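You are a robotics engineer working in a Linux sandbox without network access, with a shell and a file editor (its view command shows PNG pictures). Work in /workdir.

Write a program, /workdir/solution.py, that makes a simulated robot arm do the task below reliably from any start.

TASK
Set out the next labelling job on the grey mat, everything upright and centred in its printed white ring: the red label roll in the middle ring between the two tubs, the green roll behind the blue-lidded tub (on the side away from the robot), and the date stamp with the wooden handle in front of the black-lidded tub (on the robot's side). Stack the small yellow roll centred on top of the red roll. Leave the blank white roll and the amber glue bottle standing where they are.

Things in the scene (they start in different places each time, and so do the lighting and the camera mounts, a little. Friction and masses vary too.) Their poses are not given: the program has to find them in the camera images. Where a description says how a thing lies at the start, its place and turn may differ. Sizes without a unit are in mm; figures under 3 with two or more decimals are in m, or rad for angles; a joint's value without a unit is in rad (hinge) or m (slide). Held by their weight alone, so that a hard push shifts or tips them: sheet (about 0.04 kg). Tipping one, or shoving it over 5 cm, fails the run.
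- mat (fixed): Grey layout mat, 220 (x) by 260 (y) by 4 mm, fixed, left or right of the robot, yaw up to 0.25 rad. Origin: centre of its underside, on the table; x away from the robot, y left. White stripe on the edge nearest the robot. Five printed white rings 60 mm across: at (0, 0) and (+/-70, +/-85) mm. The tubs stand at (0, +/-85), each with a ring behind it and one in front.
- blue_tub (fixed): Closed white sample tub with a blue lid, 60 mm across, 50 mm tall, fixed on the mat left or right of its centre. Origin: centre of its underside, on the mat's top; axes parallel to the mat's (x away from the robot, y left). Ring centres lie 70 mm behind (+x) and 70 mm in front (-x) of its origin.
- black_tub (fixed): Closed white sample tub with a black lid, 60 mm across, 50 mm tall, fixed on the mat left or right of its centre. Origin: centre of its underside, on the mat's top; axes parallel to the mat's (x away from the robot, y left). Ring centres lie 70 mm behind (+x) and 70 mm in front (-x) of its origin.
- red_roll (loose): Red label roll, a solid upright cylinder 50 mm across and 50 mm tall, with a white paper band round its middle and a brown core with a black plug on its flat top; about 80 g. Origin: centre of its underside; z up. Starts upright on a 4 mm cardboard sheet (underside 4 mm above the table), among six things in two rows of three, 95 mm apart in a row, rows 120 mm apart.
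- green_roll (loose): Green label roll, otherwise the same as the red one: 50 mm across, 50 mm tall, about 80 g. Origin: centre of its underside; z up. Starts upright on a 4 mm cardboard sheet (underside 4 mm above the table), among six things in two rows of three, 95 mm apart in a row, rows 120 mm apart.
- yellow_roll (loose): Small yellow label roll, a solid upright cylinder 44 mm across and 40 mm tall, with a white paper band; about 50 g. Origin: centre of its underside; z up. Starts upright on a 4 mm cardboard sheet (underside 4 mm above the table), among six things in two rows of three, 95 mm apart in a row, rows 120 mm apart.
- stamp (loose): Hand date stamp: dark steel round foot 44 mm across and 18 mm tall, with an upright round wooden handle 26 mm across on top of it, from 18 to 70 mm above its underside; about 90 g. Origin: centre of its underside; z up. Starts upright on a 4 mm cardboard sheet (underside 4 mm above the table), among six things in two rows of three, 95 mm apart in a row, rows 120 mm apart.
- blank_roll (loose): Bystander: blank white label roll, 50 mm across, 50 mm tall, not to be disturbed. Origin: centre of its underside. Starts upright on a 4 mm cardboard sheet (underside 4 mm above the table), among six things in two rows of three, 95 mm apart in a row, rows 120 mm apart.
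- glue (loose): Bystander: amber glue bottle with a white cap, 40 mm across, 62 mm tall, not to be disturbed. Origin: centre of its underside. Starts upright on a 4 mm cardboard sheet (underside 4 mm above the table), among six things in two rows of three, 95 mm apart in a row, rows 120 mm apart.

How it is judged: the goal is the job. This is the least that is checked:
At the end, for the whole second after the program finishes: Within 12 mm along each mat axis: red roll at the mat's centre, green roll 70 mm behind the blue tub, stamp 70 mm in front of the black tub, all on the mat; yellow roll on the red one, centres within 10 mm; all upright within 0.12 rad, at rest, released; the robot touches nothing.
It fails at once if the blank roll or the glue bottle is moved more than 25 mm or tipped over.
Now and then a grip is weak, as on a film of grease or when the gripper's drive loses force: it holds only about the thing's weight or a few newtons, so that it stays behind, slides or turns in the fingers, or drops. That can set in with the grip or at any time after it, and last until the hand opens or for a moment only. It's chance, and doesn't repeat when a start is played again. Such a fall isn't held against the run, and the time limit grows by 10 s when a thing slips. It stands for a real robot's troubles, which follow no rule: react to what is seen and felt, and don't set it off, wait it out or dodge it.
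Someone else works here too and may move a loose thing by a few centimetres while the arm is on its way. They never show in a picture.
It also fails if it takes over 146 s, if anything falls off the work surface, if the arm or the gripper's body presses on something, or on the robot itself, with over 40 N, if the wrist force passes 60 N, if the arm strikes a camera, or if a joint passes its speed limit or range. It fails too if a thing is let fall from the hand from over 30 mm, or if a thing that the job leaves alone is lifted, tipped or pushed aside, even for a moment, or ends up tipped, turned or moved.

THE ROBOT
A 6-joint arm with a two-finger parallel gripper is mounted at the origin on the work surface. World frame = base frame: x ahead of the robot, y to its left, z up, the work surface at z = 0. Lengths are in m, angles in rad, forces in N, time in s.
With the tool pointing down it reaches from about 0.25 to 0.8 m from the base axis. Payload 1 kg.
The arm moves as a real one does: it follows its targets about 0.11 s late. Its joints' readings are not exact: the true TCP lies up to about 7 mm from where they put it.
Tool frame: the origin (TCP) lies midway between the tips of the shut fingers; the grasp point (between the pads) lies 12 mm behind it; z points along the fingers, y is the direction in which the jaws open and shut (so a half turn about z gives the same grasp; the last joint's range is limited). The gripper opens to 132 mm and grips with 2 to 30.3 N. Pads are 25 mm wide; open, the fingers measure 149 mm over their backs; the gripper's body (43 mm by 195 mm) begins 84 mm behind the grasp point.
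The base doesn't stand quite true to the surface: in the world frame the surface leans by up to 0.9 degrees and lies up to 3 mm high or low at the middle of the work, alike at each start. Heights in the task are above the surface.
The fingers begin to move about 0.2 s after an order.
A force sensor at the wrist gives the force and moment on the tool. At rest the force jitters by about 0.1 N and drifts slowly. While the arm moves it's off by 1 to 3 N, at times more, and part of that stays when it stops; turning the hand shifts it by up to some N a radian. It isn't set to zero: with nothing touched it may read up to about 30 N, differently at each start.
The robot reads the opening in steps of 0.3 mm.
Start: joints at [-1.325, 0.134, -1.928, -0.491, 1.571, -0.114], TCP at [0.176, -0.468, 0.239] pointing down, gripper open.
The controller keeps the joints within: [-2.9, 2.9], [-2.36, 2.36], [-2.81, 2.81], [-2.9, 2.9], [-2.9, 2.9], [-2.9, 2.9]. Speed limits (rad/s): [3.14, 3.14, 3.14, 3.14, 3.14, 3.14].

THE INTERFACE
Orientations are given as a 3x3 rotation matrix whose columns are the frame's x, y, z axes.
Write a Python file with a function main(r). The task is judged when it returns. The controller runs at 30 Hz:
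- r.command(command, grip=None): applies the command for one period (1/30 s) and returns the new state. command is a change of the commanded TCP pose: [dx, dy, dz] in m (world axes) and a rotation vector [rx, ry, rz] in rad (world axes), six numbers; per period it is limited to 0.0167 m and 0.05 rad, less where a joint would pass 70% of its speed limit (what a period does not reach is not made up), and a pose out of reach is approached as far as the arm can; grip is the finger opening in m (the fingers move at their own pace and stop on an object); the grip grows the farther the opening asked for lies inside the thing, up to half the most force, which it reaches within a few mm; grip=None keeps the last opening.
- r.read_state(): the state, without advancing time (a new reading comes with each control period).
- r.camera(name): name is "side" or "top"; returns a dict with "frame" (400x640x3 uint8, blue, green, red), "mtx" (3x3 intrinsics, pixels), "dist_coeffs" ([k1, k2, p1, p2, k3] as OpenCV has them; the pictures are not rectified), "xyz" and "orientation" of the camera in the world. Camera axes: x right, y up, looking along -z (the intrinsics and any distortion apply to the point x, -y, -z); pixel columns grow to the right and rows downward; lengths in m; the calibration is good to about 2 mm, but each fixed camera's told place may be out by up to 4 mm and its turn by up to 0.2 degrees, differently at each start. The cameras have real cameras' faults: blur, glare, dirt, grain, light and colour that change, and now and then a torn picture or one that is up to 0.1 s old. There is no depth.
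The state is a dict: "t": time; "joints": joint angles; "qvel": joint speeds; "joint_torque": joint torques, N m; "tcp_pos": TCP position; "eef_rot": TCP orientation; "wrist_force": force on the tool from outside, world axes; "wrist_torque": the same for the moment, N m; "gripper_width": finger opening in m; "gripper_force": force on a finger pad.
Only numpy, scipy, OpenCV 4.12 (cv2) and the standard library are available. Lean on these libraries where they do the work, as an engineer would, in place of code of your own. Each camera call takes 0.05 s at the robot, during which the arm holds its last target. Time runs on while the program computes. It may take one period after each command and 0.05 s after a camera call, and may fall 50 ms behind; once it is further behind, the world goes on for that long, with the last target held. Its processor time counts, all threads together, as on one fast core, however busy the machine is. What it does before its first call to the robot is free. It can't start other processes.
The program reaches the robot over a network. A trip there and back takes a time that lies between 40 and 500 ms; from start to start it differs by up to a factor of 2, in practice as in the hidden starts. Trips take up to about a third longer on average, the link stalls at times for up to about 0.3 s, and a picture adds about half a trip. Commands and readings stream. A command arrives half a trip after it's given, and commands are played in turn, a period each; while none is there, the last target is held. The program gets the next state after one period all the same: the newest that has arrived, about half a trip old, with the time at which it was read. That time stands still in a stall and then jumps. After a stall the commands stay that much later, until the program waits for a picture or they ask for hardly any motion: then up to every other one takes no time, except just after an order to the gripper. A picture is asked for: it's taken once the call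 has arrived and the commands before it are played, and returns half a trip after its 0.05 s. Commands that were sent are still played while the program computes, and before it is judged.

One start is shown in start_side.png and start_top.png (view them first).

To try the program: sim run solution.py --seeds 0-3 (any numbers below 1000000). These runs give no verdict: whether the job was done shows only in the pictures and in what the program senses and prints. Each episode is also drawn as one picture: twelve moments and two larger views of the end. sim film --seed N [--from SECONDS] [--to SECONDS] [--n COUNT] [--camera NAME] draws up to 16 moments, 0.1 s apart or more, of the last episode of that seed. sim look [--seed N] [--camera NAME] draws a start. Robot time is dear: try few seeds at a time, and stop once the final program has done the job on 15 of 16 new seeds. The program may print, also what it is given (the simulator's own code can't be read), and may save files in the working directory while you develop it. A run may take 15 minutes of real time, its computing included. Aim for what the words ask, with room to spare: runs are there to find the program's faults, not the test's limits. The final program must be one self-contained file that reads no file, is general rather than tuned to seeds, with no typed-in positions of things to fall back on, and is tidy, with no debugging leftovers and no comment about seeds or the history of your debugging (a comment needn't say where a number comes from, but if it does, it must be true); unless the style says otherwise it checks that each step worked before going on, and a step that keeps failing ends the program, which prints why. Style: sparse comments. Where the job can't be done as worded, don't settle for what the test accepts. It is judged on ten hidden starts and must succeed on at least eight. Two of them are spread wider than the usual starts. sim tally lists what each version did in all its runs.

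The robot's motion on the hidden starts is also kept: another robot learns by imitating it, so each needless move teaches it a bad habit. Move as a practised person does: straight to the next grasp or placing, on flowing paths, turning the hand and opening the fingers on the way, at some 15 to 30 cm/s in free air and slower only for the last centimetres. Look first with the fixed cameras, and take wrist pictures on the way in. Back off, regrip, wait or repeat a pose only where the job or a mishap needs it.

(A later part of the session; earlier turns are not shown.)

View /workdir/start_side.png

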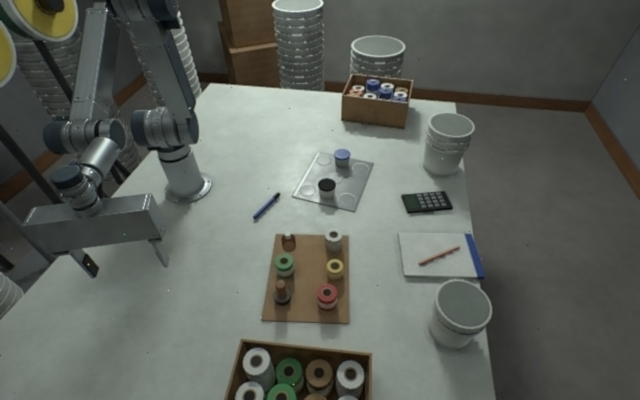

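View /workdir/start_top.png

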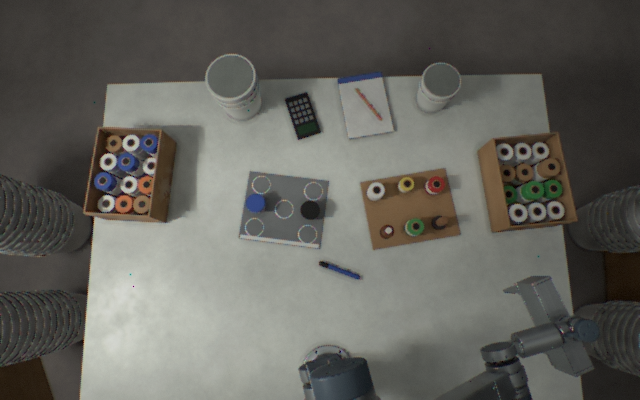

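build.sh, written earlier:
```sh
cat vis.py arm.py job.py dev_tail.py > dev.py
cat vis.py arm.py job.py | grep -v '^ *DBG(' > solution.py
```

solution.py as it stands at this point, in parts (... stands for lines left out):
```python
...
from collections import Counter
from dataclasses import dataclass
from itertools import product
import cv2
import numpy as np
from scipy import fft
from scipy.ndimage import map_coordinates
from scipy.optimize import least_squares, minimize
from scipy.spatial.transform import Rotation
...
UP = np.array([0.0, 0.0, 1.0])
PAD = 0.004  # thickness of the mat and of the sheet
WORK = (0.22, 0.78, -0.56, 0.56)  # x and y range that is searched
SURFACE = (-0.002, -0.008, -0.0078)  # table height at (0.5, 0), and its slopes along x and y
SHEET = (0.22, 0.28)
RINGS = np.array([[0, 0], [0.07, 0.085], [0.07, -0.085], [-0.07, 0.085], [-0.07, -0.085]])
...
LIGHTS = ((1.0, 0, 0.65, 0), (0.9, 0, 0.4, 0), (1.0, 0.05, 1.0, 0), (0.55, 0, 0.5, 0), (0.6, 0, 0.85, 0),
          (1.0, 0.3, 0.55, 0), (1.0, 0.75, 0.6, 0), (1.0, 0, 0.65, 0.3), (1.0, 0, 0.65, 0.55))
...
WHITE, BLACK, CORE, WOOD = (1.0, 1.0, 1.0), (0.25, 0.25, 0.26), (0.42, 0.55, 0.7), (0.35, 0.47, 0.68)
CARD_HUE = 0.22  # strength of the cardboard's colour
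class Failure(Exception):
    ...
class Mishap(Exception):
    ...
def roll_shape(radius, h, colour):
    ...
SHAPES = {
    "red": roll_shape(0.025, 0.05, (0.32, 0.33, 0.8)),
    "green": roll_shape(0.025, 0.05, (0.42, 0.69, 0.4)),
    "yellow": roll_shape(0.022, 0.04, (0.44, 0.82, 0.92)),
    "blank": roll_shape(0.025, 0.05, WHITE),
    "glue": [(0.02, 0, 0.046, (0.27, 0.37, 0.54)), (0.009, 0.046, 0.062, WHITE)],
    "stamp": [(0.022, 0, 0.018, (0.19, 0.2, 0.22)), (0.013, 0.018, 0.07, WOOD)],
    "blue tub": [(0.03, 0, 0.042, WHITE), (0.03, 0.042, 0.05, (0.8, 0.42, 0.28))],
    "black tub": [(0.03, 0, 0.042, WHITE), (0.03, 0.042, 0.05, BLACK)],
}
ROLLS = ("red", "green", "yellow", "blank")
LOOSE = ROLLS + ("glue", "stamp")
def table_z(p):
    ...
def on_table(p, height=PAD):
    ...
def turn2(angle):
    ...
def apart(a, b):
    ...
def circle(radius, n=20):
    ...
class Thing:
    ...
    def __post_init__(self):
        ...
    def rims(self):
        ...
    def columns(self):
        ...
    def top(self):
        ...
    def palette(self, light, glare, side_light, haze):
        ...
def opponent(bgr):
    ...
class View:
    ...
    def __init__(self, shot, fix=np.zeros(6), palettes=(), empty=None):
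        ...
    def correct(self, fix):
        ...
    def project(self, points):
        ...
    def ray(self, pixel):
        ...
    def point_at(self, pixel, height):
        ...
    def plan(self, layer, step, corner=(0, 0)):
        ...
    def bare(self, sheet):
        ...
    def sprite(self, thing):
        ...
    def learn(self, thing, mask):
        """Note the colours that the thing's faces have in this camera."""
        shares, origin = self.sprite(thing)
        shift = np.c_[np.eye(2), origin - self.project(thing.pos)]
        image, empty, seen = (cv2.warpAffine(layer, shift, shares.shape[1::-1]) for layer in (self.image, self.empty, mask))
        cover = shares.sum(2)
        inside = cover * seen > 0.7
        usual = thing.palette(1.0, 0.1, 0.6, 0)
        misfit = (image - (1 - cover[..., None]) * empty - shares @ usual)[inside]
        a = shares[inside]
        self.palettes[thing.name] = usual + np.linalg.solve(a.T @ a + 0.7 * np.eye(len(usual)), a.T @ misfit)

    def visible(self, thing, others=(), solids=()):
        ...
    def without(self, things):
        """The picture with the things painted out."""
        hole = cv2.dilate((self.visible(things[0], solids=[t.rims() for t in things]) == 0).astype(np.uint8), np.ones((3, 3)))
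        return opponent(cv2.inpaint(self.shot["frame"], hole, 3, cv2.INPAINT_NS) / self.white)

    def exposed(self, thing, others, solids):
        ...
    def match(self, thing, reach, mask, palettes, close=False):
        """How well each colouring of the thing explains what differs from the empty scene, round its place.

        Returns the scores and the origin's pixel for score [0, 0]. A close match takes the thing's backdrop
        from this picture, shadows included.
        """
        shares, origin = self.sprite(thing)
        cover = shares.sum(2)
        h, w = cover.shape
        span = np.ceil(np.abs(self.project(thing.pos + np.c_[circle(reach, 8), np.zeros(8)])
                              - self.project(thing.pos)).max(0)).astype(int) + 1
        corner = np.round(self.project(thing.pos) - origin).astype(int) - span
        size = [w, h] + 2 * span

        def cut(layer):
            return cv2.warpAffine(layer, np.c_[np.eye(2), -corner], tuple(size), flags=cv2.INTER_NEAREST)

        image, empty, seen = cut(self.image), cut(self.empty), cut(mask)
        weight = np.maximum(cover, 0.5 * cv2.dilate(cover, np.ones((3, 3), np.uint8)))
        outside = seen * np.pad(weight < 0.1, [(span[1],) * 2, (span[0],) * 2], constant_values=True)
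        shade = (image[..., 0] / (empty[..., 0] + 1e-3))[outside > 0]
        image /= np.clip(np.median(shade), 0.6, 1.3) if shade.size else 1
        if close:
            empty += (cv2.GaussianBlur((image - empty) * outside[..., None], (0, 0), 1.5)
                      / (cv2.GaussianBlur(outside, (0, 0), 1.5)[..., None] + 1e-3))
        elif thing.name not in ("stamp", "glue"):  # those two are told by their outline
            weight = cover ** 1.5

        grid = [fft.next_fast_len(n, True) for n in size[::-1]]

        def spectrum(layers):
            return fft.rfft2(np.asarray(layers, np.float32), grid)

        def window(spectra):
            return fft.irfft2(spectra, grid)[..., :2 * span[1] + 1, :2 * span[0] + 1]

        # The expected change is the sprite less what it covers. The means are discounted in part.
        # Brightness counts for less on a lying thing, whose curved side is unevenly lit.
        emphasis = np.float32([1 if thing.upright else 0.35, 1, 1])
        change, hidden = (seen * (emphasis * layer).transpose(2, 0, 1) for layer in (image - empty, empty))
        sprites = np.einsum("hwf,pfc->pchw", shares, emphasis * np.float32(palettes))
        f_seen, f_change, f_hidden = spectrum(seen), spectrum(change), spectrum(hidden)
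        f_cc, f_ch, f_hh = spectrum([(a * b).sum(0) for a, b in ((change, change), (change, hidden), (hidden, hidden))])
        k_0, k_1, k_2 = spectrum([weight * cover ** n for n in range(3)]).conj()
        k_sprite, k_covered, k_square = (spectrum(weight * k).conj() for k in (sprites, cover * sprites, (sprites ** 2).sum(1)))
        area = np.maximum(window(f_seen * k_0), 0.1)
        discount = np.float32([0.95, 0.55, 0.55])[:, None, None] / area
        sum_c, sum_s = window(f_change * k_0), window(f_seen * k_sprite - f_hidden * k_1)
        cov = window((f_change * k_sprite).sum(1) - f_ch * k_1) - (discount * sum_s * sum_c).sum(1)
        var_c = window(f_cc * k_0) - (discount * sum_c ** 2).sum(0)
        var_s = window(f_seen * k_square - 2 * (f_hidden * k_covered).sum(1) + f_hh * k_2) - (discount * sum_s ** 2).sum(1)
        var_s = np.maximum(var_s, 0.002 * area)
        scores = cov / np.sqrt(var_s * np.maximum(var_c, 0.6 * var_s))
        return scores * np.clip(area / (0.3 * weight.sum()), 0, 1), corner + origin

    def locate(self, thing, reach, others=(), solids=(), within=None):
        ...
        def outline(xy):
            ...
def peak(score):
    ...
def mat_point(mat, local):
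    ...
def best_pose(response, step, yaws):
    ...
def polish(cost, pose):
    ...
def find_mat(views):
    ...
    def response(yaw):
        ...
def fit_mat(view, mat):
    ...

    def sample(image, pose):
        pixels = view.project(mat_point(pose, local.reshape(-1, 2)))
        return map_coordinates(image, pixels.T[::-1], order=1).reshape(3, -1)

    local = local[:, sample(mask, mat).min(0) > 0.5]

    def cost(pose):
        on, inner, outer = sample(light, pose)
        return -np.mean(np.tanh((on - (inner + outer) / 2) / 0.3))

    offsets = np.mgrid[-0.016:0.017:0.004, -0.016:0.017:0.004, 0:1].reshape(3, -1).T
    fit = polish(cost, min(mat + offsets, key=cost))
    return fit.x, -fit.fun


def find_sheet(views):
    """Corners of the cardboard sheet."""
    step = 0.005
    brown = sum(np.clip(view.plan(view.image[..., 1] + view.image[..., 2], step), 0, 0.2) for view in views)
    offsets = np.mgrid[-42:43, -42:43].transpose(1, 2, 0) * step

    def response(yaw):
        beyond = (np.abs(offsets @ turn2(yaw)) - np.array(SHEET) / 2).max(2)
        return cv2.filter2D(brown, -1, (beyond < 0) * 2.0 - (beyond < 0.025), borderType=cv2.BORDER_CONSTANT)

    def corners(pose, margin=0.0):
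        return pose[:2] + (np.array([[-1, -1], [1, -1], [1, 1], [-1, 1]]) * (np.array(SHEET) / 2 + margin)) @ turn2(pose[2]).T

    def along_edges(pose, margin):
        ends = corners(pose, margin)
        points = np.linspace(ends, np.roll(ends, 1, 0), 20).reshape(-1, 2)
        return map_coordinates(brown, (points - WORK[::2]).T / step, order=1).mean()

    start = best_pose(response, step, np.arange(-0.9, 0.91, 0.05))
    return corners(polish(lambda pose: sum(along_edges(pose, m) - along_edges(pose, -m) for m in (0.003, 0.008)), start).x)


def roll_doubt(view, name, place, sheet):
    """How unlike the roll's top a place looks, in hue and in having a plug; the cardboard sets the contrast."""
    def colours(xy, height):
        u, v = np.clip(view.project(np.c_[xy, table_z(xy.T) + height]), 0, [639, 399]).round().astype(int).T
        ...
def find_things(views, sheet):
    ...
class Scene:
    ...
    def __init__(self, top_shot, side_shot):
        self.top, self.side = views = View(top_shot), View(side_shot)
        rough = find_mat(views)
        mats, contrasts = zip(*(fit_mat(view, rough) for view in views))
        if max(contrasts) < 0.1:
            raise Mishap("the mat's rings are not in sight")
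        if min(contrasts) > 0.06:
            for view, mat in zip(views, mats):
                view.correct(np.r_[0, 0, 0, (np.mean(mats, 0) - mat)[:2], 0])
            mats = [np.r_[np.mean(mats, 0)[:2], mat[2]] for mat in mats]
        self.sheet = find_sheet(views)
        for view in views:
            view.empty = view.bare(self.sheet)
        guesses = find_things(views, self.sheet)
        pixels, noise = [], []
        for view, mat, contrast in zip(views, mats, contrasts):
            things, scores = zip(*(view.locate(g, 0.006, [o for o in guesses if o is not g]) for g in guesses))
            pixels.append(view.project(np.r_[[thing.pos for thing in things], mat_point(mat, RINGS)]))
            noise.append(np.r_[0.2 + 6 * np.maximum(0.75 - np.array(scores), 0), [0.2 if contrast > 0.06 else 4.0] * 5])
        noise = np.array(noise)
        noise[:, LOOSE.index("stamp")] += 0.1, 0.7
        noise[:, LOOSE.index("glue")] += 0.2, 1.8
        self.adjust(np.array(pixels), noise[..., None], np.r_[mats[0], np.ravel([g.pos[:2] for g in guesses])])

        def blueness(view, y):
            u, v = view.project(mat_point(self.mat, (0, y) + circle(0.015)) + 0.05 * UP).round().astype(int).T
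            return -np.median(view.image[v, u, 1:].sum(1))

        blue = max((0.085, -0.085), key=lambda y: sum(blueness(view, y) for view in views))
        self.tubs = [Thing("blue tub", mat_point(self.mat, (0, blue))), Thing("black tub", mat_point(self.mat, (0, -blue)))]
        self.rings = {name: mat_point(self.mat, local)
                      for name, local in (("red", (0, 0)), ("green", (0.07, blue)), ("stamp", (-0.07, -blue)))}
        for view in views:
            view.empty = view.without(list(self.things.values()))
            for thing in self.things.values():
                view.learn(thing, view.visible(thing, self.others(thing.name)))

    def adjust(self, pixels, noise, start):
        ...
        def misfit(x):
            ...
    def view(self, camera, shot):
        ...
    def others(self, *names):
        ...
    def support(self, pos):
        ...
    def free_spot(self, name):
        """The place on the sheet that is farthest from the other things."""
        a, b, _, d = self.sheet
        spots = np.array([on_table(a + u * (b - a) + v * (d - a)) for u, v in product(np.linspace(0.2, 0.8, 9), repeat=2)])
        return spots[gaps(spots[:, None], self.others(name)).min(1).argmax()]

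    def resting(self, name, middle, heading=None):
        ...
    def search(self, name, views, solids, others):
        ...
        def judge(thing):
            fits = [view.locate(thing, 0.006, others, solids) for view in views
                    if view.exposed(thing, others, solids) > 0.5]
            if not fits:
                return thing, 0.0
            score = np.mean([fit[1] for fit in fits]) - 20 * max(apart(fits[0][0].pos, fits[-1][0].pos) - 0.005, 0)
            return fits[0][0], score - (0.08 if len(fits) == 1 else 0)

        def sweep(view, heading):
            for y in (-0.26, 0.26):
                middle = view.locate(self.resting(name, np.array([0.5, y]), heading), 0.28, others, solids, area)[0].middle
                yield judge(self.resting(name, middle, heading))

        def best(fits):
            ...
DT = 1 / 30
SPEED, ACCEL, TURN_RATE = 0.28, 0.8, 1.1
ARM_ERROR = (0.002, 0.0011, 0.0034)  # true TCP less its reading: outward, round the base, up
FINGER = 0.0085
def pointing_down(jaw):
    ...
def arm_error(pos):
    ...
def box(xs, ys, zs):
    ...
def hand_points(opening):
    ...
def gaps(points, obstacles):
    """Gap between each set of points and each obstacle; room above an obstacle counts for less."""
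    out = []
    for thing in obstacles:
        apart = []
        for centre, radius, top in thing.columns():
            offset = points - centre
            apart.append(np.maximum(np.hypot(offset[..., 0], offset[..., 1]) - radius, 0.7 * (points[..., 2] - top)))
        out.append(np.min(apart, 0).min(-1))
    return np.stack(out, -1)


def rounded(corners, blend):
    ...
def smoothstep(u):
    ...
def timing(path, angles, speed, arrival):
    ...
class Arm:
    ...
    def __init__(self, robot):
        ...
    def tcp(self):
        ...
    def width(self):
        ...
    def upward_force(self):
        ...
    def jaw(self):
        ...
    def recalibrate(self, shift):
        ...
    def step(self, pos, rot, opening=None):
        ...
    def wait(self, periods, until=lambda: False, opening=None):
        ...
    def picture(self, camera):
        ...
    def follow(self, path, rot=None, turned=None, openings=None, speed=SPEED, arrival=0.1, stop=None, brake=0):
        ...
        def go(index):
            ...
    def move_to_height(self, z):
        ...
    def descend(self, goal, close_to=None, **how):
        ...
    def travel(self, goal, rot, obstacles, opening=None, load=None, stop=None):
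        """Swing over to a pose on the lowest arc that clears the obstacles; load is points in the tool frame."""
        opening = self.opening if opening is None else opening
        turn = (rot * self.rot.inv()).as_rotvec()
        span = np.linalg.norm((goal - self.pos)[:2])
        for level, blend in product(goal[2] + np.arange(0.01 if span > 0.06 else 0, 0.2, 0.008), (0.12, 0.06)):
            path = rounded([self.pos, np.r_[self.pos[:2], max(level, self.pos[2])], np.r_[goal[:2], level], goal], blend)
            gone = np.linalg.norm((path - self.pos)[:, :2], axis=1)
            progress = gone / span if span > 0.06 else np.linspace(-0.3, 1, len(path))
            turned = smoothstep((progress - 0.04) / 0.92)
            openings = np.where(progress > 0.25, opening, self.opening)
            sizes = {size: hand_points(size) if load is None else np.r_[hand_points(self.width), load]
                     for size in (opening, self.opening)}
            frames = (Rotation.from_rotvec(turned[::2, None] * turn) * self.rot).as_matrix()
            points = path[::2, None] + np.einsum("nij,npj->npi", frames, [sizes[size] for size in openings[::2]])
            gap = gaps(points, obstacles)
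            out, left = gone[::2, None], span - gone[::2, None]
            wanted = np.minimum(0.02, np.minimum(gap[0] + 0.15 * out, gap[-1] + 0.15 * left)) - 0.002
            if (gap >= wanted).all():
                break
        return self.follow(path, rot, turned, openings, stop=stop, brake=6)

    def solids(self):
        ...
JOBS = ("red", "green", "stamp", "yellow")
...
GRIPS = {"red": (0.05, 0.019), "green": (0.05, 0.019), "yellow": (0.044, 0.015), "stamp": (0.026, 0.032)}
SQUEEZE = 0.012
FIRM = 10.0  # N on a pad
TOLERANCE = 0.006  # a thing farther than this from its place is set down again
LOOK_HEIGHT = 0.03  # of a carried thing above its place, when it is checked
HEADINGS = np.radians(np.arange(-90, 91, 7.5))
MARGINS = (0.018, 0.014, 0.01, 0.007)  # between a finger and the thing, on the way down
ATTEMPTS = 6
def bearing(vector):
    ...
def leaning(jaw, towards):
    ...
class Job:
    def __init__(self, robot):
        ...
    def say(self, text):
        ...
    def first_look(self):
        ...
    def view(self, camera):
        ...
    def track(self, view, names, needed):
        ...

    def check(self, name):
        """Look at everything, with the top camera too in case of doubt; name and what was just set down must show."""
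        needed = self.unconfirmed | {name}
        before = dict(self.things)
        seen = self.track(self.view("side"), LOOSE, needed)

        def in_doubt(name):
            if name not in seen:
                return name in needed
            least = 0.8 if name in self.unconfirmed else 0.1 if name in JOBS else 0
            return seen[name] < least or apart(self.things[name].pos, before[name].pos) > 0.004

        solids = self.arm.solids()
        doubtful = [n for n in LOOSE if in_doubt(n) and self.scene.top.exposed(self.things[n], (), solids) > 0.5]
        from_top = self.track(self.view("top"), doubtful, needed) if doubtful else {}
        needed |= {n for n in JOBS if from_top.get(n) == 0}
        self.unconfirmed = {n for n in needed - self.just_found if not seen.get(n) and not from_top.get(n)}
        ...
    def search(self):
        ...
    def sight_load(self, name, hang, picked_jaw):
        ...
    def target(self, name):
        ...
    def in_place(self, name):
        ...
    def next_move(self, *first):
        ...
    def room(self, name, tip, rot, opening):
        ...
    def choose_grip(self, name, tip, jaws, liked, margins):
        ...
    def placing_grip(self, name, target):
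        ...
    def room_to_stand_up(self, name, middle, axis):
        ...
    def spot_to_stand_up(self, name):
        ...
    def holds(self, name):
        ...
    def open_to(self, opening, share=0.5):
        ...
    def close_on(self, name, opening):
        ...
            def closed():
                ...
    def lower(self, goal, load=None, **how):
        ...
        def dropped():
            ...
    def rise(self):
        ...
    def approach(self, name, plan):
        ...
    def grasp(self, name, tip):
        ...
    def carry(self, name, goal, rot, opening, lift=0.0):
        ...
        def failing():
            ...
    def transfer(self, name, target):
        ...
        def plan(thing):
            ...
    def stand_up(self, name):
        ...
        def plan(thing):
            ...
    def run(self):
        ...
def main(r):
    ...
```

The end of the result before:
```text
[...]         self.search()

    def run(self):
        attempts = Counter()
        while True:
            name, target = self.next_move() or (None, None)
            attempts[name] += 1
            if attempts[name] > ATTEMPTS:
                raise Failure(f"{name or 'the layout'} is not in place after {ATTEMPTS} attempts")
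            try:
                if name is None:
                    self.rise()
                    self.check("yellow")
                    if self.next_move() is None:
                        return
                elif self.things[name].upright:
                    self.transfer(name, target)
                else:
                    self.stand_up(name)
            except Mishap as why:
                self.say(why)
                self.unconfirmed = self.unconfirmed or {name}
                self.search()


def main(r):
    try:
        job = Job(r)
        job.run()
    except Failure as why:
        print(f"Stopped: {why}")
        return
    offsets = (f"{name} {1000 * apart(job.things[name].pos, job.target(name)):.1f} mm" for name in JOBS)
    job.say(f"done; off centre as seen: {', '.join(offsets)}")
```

```bash
cd /workdir && python - <<'EOF'
def sub(f, pairs):
    s = open(f).read()
    for a, b in pairs:
        assert s.count(a) == 1, (f, a, s.count(a))
        s = s.replace(a, b)
    open(f, 'w').write(s)

sub('vis.py', [
("""        image, empty, seen = (cv2.warpAffine(layer, shift, shares.shape[1::-1]) for layer in (self.image, self.empty, mask))
""", """        image, empty, seen = (cv2.warpAffine(layer, shift, shares.shape[1::-1])
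                              for layer in (self.image, self.empty, mask))
"""),
("""        hole = cv2.dilate((self.visible(things[0], solids=[t.rims() for t in things]) == 0).astype(np.uint8), np.ones((3, 3)))
""", """        covered = self.visible(things[0], solids=[t.rims() for t in things]) == 0
        hole = cv2.dilate(covered.astype(np.uint8), np.ones((3, 3)))
"""),
("""            weight = cover ** 1.5

        grid""", """            weight = cover ** 1.5
        grid"""),
("""        f_cc, f_ch, f_hh = spectrum([(a * b).sum(0) for a, b in ((change, change), (change, hidden), (hidden, hidden))])
""", """        f_cc, f_ch, f_hh = spectrum([(change * change).sum(0), (change * hidden).sum(0), (hidden * hidden).sum(0)])
"""),
("""        k_sprite, k_covered, k_square = (spectrum(weight * k).conj() for k in (sprites, cover * sprites, (sprites ** 2).sum(1)))
""", """        k_sprite, k_covered, k_square = (spectrum(weight * k).conj()
                                         for k in (sprites, cover * sprites, (sprites ** 2).sum(1)))
"""),
("""        var_s = window(f_seen * k_square - 2 * (f_hidden * k_covered).sum(1) + f_hh * k_2) - (discount * sum_s ** 2).sum(1)
        var_s = np.maximum(var_s, 0.002 * area)
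""", """        var_s = window(f_seen * k_square - 2 * (f_hidden * k_covered).sum(1) + f_hh * k_2)
        var_s = np.maximum(var_s - (discount * sum_s ** 2).sum(1), 0.002 * area)
"""),
("""        return pose[:2] + (np.array([[-1, -1], [1, -1], [1, 1], [-1, 1]]) * (np.array(SHEET) / 2 + margin)) @ turn2(pose[2]).T
""", """        local = np.array([[-1, -1], [1, -1], [1, 1], [-1, 1]]) * (np.array(SHEET) / 2 + margin)
        return pose[:2] + local @ turn2(pose[2]).T
"""),
("""    start = best_pose(response, step, np.arange(-0.9, 0.91, 0.05))
    return corners(polish(lambda pose: sum(along_edges(pose, m) - along_edges(pose, -m) for m in (0.003, 0.008)), start).x)
""", """    def cost(pose):
        return sum(along_edges(pose, margin) - along_edges(pose, -margin) for margin in (0.003, 0.008))

    return corners(polish(cost, best_pose(response, step, np.arange(-0.9, 0.91, 0.05))).x)
"""),
("""        self.tubs = [Thing("blue tub", mat_point(self.mat, (0, blue))), Thing("black tub", mat_point(self.mat, (0, -blue)))]
""", """        self.tubs = [Thing("blue tub", mat_point(self.mat, (0, blue))),
                     Thing("black tub", mat_point(self.mat, (0, -blue)))]
"""),
("""        spots = np.array([on_table(a + u * (b - a) + v * (d - a)) for u, v in product(np.linspace(0.2, 0.8, 9), repeat=2)])
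""", """        shares = np.linspace(0.2, 0.8, 9)
        spots = np.array([on_table(a + u * (b - a) + v * (d - a)) for u, v in product(shares, shares)])
"""),
("""            score = np.mean([fit[1] for fit in fits]) - 20 * max(apart(fits[0][0].pos, fits[-1][0].pos) - 0.005, 0)
""", """            disagreement = max(apart(fits[0][0].pos, fits[-1][0].pos) - 0.005, 0)
            score = np.mean([fit[1] for fit in fits]) - 20 * disagreement
"""),
("""                middle = view.locate(self.resting(name, np.array([0.5, y]), heading), 0.28, others, solids, area)[0].middle
                yield judge(self.resting(name, middle, heading))
""", """                found, _ = view.locate(self.resting(name, np.array([0.5, y]), heading), 0.28, others, solids, area)
                yield judge(self.resting(name, found.middle, heading))
"""),
])
sub('arm.py', [
("""        apart = []
""", """        each = []
"""),
("apart.append(", "each.append("),
("np.min(apart, 0)", "np.min(each, 0)"),
("""            path = rounded([self.pos, np.r_[self.pos[:2], max(level, self.pos[2])], np.r_[goal[:2], level], goal], blend)
""", """            up, over = np.r_[self.pos[:2], max(level, self.pos[2])], np.r_[goal[:2], level]
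            path = rounded([self.pos, up, over, goal], blend)
"""),
])
sub('job.py', [
("""        def in_doubt(name):
            if name not in seen:
                return name in needed
            least = 0.8 if name in self.unconfirmed else 0.1 if name in JOBS else 0
            return seen[name] < least or apart(self.things[name].pos, before[name].pos) > 0.004
""", """        def in_doubt(n):
            if n not in seen:
                return n in needed
            least = 0.8 if n in self.unconfirmed else 0.1 if n in JOBS else 0
            return seen[n] < least or apart(self.things[n].pos, before[n].pos) > 0.004
"""),
])
EOF
sh build.sh; awk 'length>120{print FILENAME": "FNR}' solution.py; grep -n "DBG\|globals\|open(\|seed" solution.py; python -m pyflakes solution.py 2>&1 | head; python -c "import solution"; wc -l solution.py
sim run solution.py --seeds 100-107
```

```text
1198 solution.py
seed 100: ran (35.21 s, 0.82 s of it while the program computed)
  peaks (forces smoothed over 0.04 s; joint_speed as a share of its limit): {'wrist_N': 7.76, 'joint_speed': 0.37}
  printed:
      8.6 s  red set down
     16.0 s  green set down
     24.6 s  stamp set down
     32.9 s  yellow set down
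     33.9 s  done; off centre as seen: red 1.1 mm, green 0.7 mm, stamp 2.8 mm, yellow 2.8 mm
seed 101: ran (39.05 s, 0.79 s of it while the program computed)
  peaks (forces smoothed over 0.04 s; joint_speed as a share of its limit): {'wrist_N': 5.54, 'joint_speed': 0.37}
  printed:
     11.5 s  red set down
     19.9 s  green set down
     28.2 s  stamp set down
     36.7 s  yellow set down
     37.6 s  done; off centre as seen: red 1.3 mm, green 1.7 mm, stamp 1.8 mm, yellow 4.8 mm
seed 102: ran (35.82 s, 0.69 s of it while the program computed)
  peaks (forces smoothed over 0.04 s; joint_speed as a share of its limit): {'wrist_N': 4.99, 'joint_speed': 0.31}
  printed:
      9.4 s  red set down
     17.2 s  green set down
     25.4 s  stamp set down
     33.5 s  yellow set down
     34.5 s  done; off centre as seen: red 1.1 mm, green 2.7 mm, stamp 3.1 mm, yellow 2.4 mm
seed 103: ran (40.07 s, 0.76 s of it while the program computed)
  peaks (forces smoothed over 0.04 s; joint_speed as a share of its limit): {'wrist_N': 7.44, 'joint_speed': 0.34}
  printed:
     10.1 s  red set down
     19.4 s  green set down
     28.7 s  stamp set down
     37.8 s  yellow set down
     38.7 s  done; off centre as seen: red 1.6 mm, green 3.8 mm, stamp 2.4 mm, yellow 1.1 mm
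seed 104: ran (33.12 s, 0.64 s of it while the program computed)
  peaks (forces smoothed over 0.04 s; joint_speed as a share of its limit): {'wrist_N': 3.72, 'joint_speed': 0.34}
  printed:
      8.2 s  red set down
     16.4 s  green set down
     23.9 s  stamp set down
     30.9 s  yellow set down
     31.8 s  done; off centre as seen: red 1.2 mm, green 1.0 mm, stamp 0.6 mm, yellow 1.7 mm
seed 105: ran (32.73 s, 0.78 s of it while the program computed)
  peaks (forces smoothed over 0.04 s; joint_speed as a share of its limit): {'wrist_N': 4.95, 'joint_speed': 0.29}
  printed:
      8.0 s  red set down
     15.7 s  green set down
     23.3 s  stamp set down
     30.5 s  yellow set down
     31.4 s  done; off centre as seen: red 1.7 mm, green 2.3 mm, stamp 4.0 mm, yellow 1.0 mm
seed 106: ran (35.74 s, 0.78 s of it while the program computed)
  peaks (forces smoothed over 0.04 s; joint_speed as a share of its limit): {'wrist_N': 7.36, 'joint_speed': 0.45}
  printed:
      9.3 s  red set down
     17.9 s  green set down
     26.9 s  stamp set down
     33.4 s  yellow set down
     34.4 s  done; off centre as seen: red 1.7 mm, green 1.6 mm, stamp 0.5 mm, yellow 0.9 mm
seed 107: ran (35.45 s, 0.66 s of it while the program computed)
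  peaks (forces smoothed over 0.04 s; joint_speed as a share of its limit): {'wrist_N': 14.06, 'joint_speed': 0.43}
  printed:
      9.0 s  red set down
     15.6 s  green may have slid in the fingers: feeling for the surface
     18.0 s  green set down
     25.7 s  stamp set down
     33.1 s  yellow set down
     34.1 s  done; off centre as seen: red 2.5 mm, green 1.0 mm, stamp 1.0 mm, yellow 2.9 mm
seed 100 drawn, picture: /workdir/pics/film_61_100.png
seed 101 drawn, picture: /workdir/pics/film_61_101.png
seed 102 drawn, picture: /workdir/pics/film_61_102.png
seed 103 drawn, picture: /workdir/pics/film_61_103.png
seed 104 drawn, picture: /workdir/pics/film_61_104.png
seed 105 drawn, picture: /workdir/pics/film_61_105.png
seed 106 drawn, picture: /workdir/pics/film_61_106.png
seed 107 drawn, picture: /workdir/pics/film_61_107.png
8 run
```

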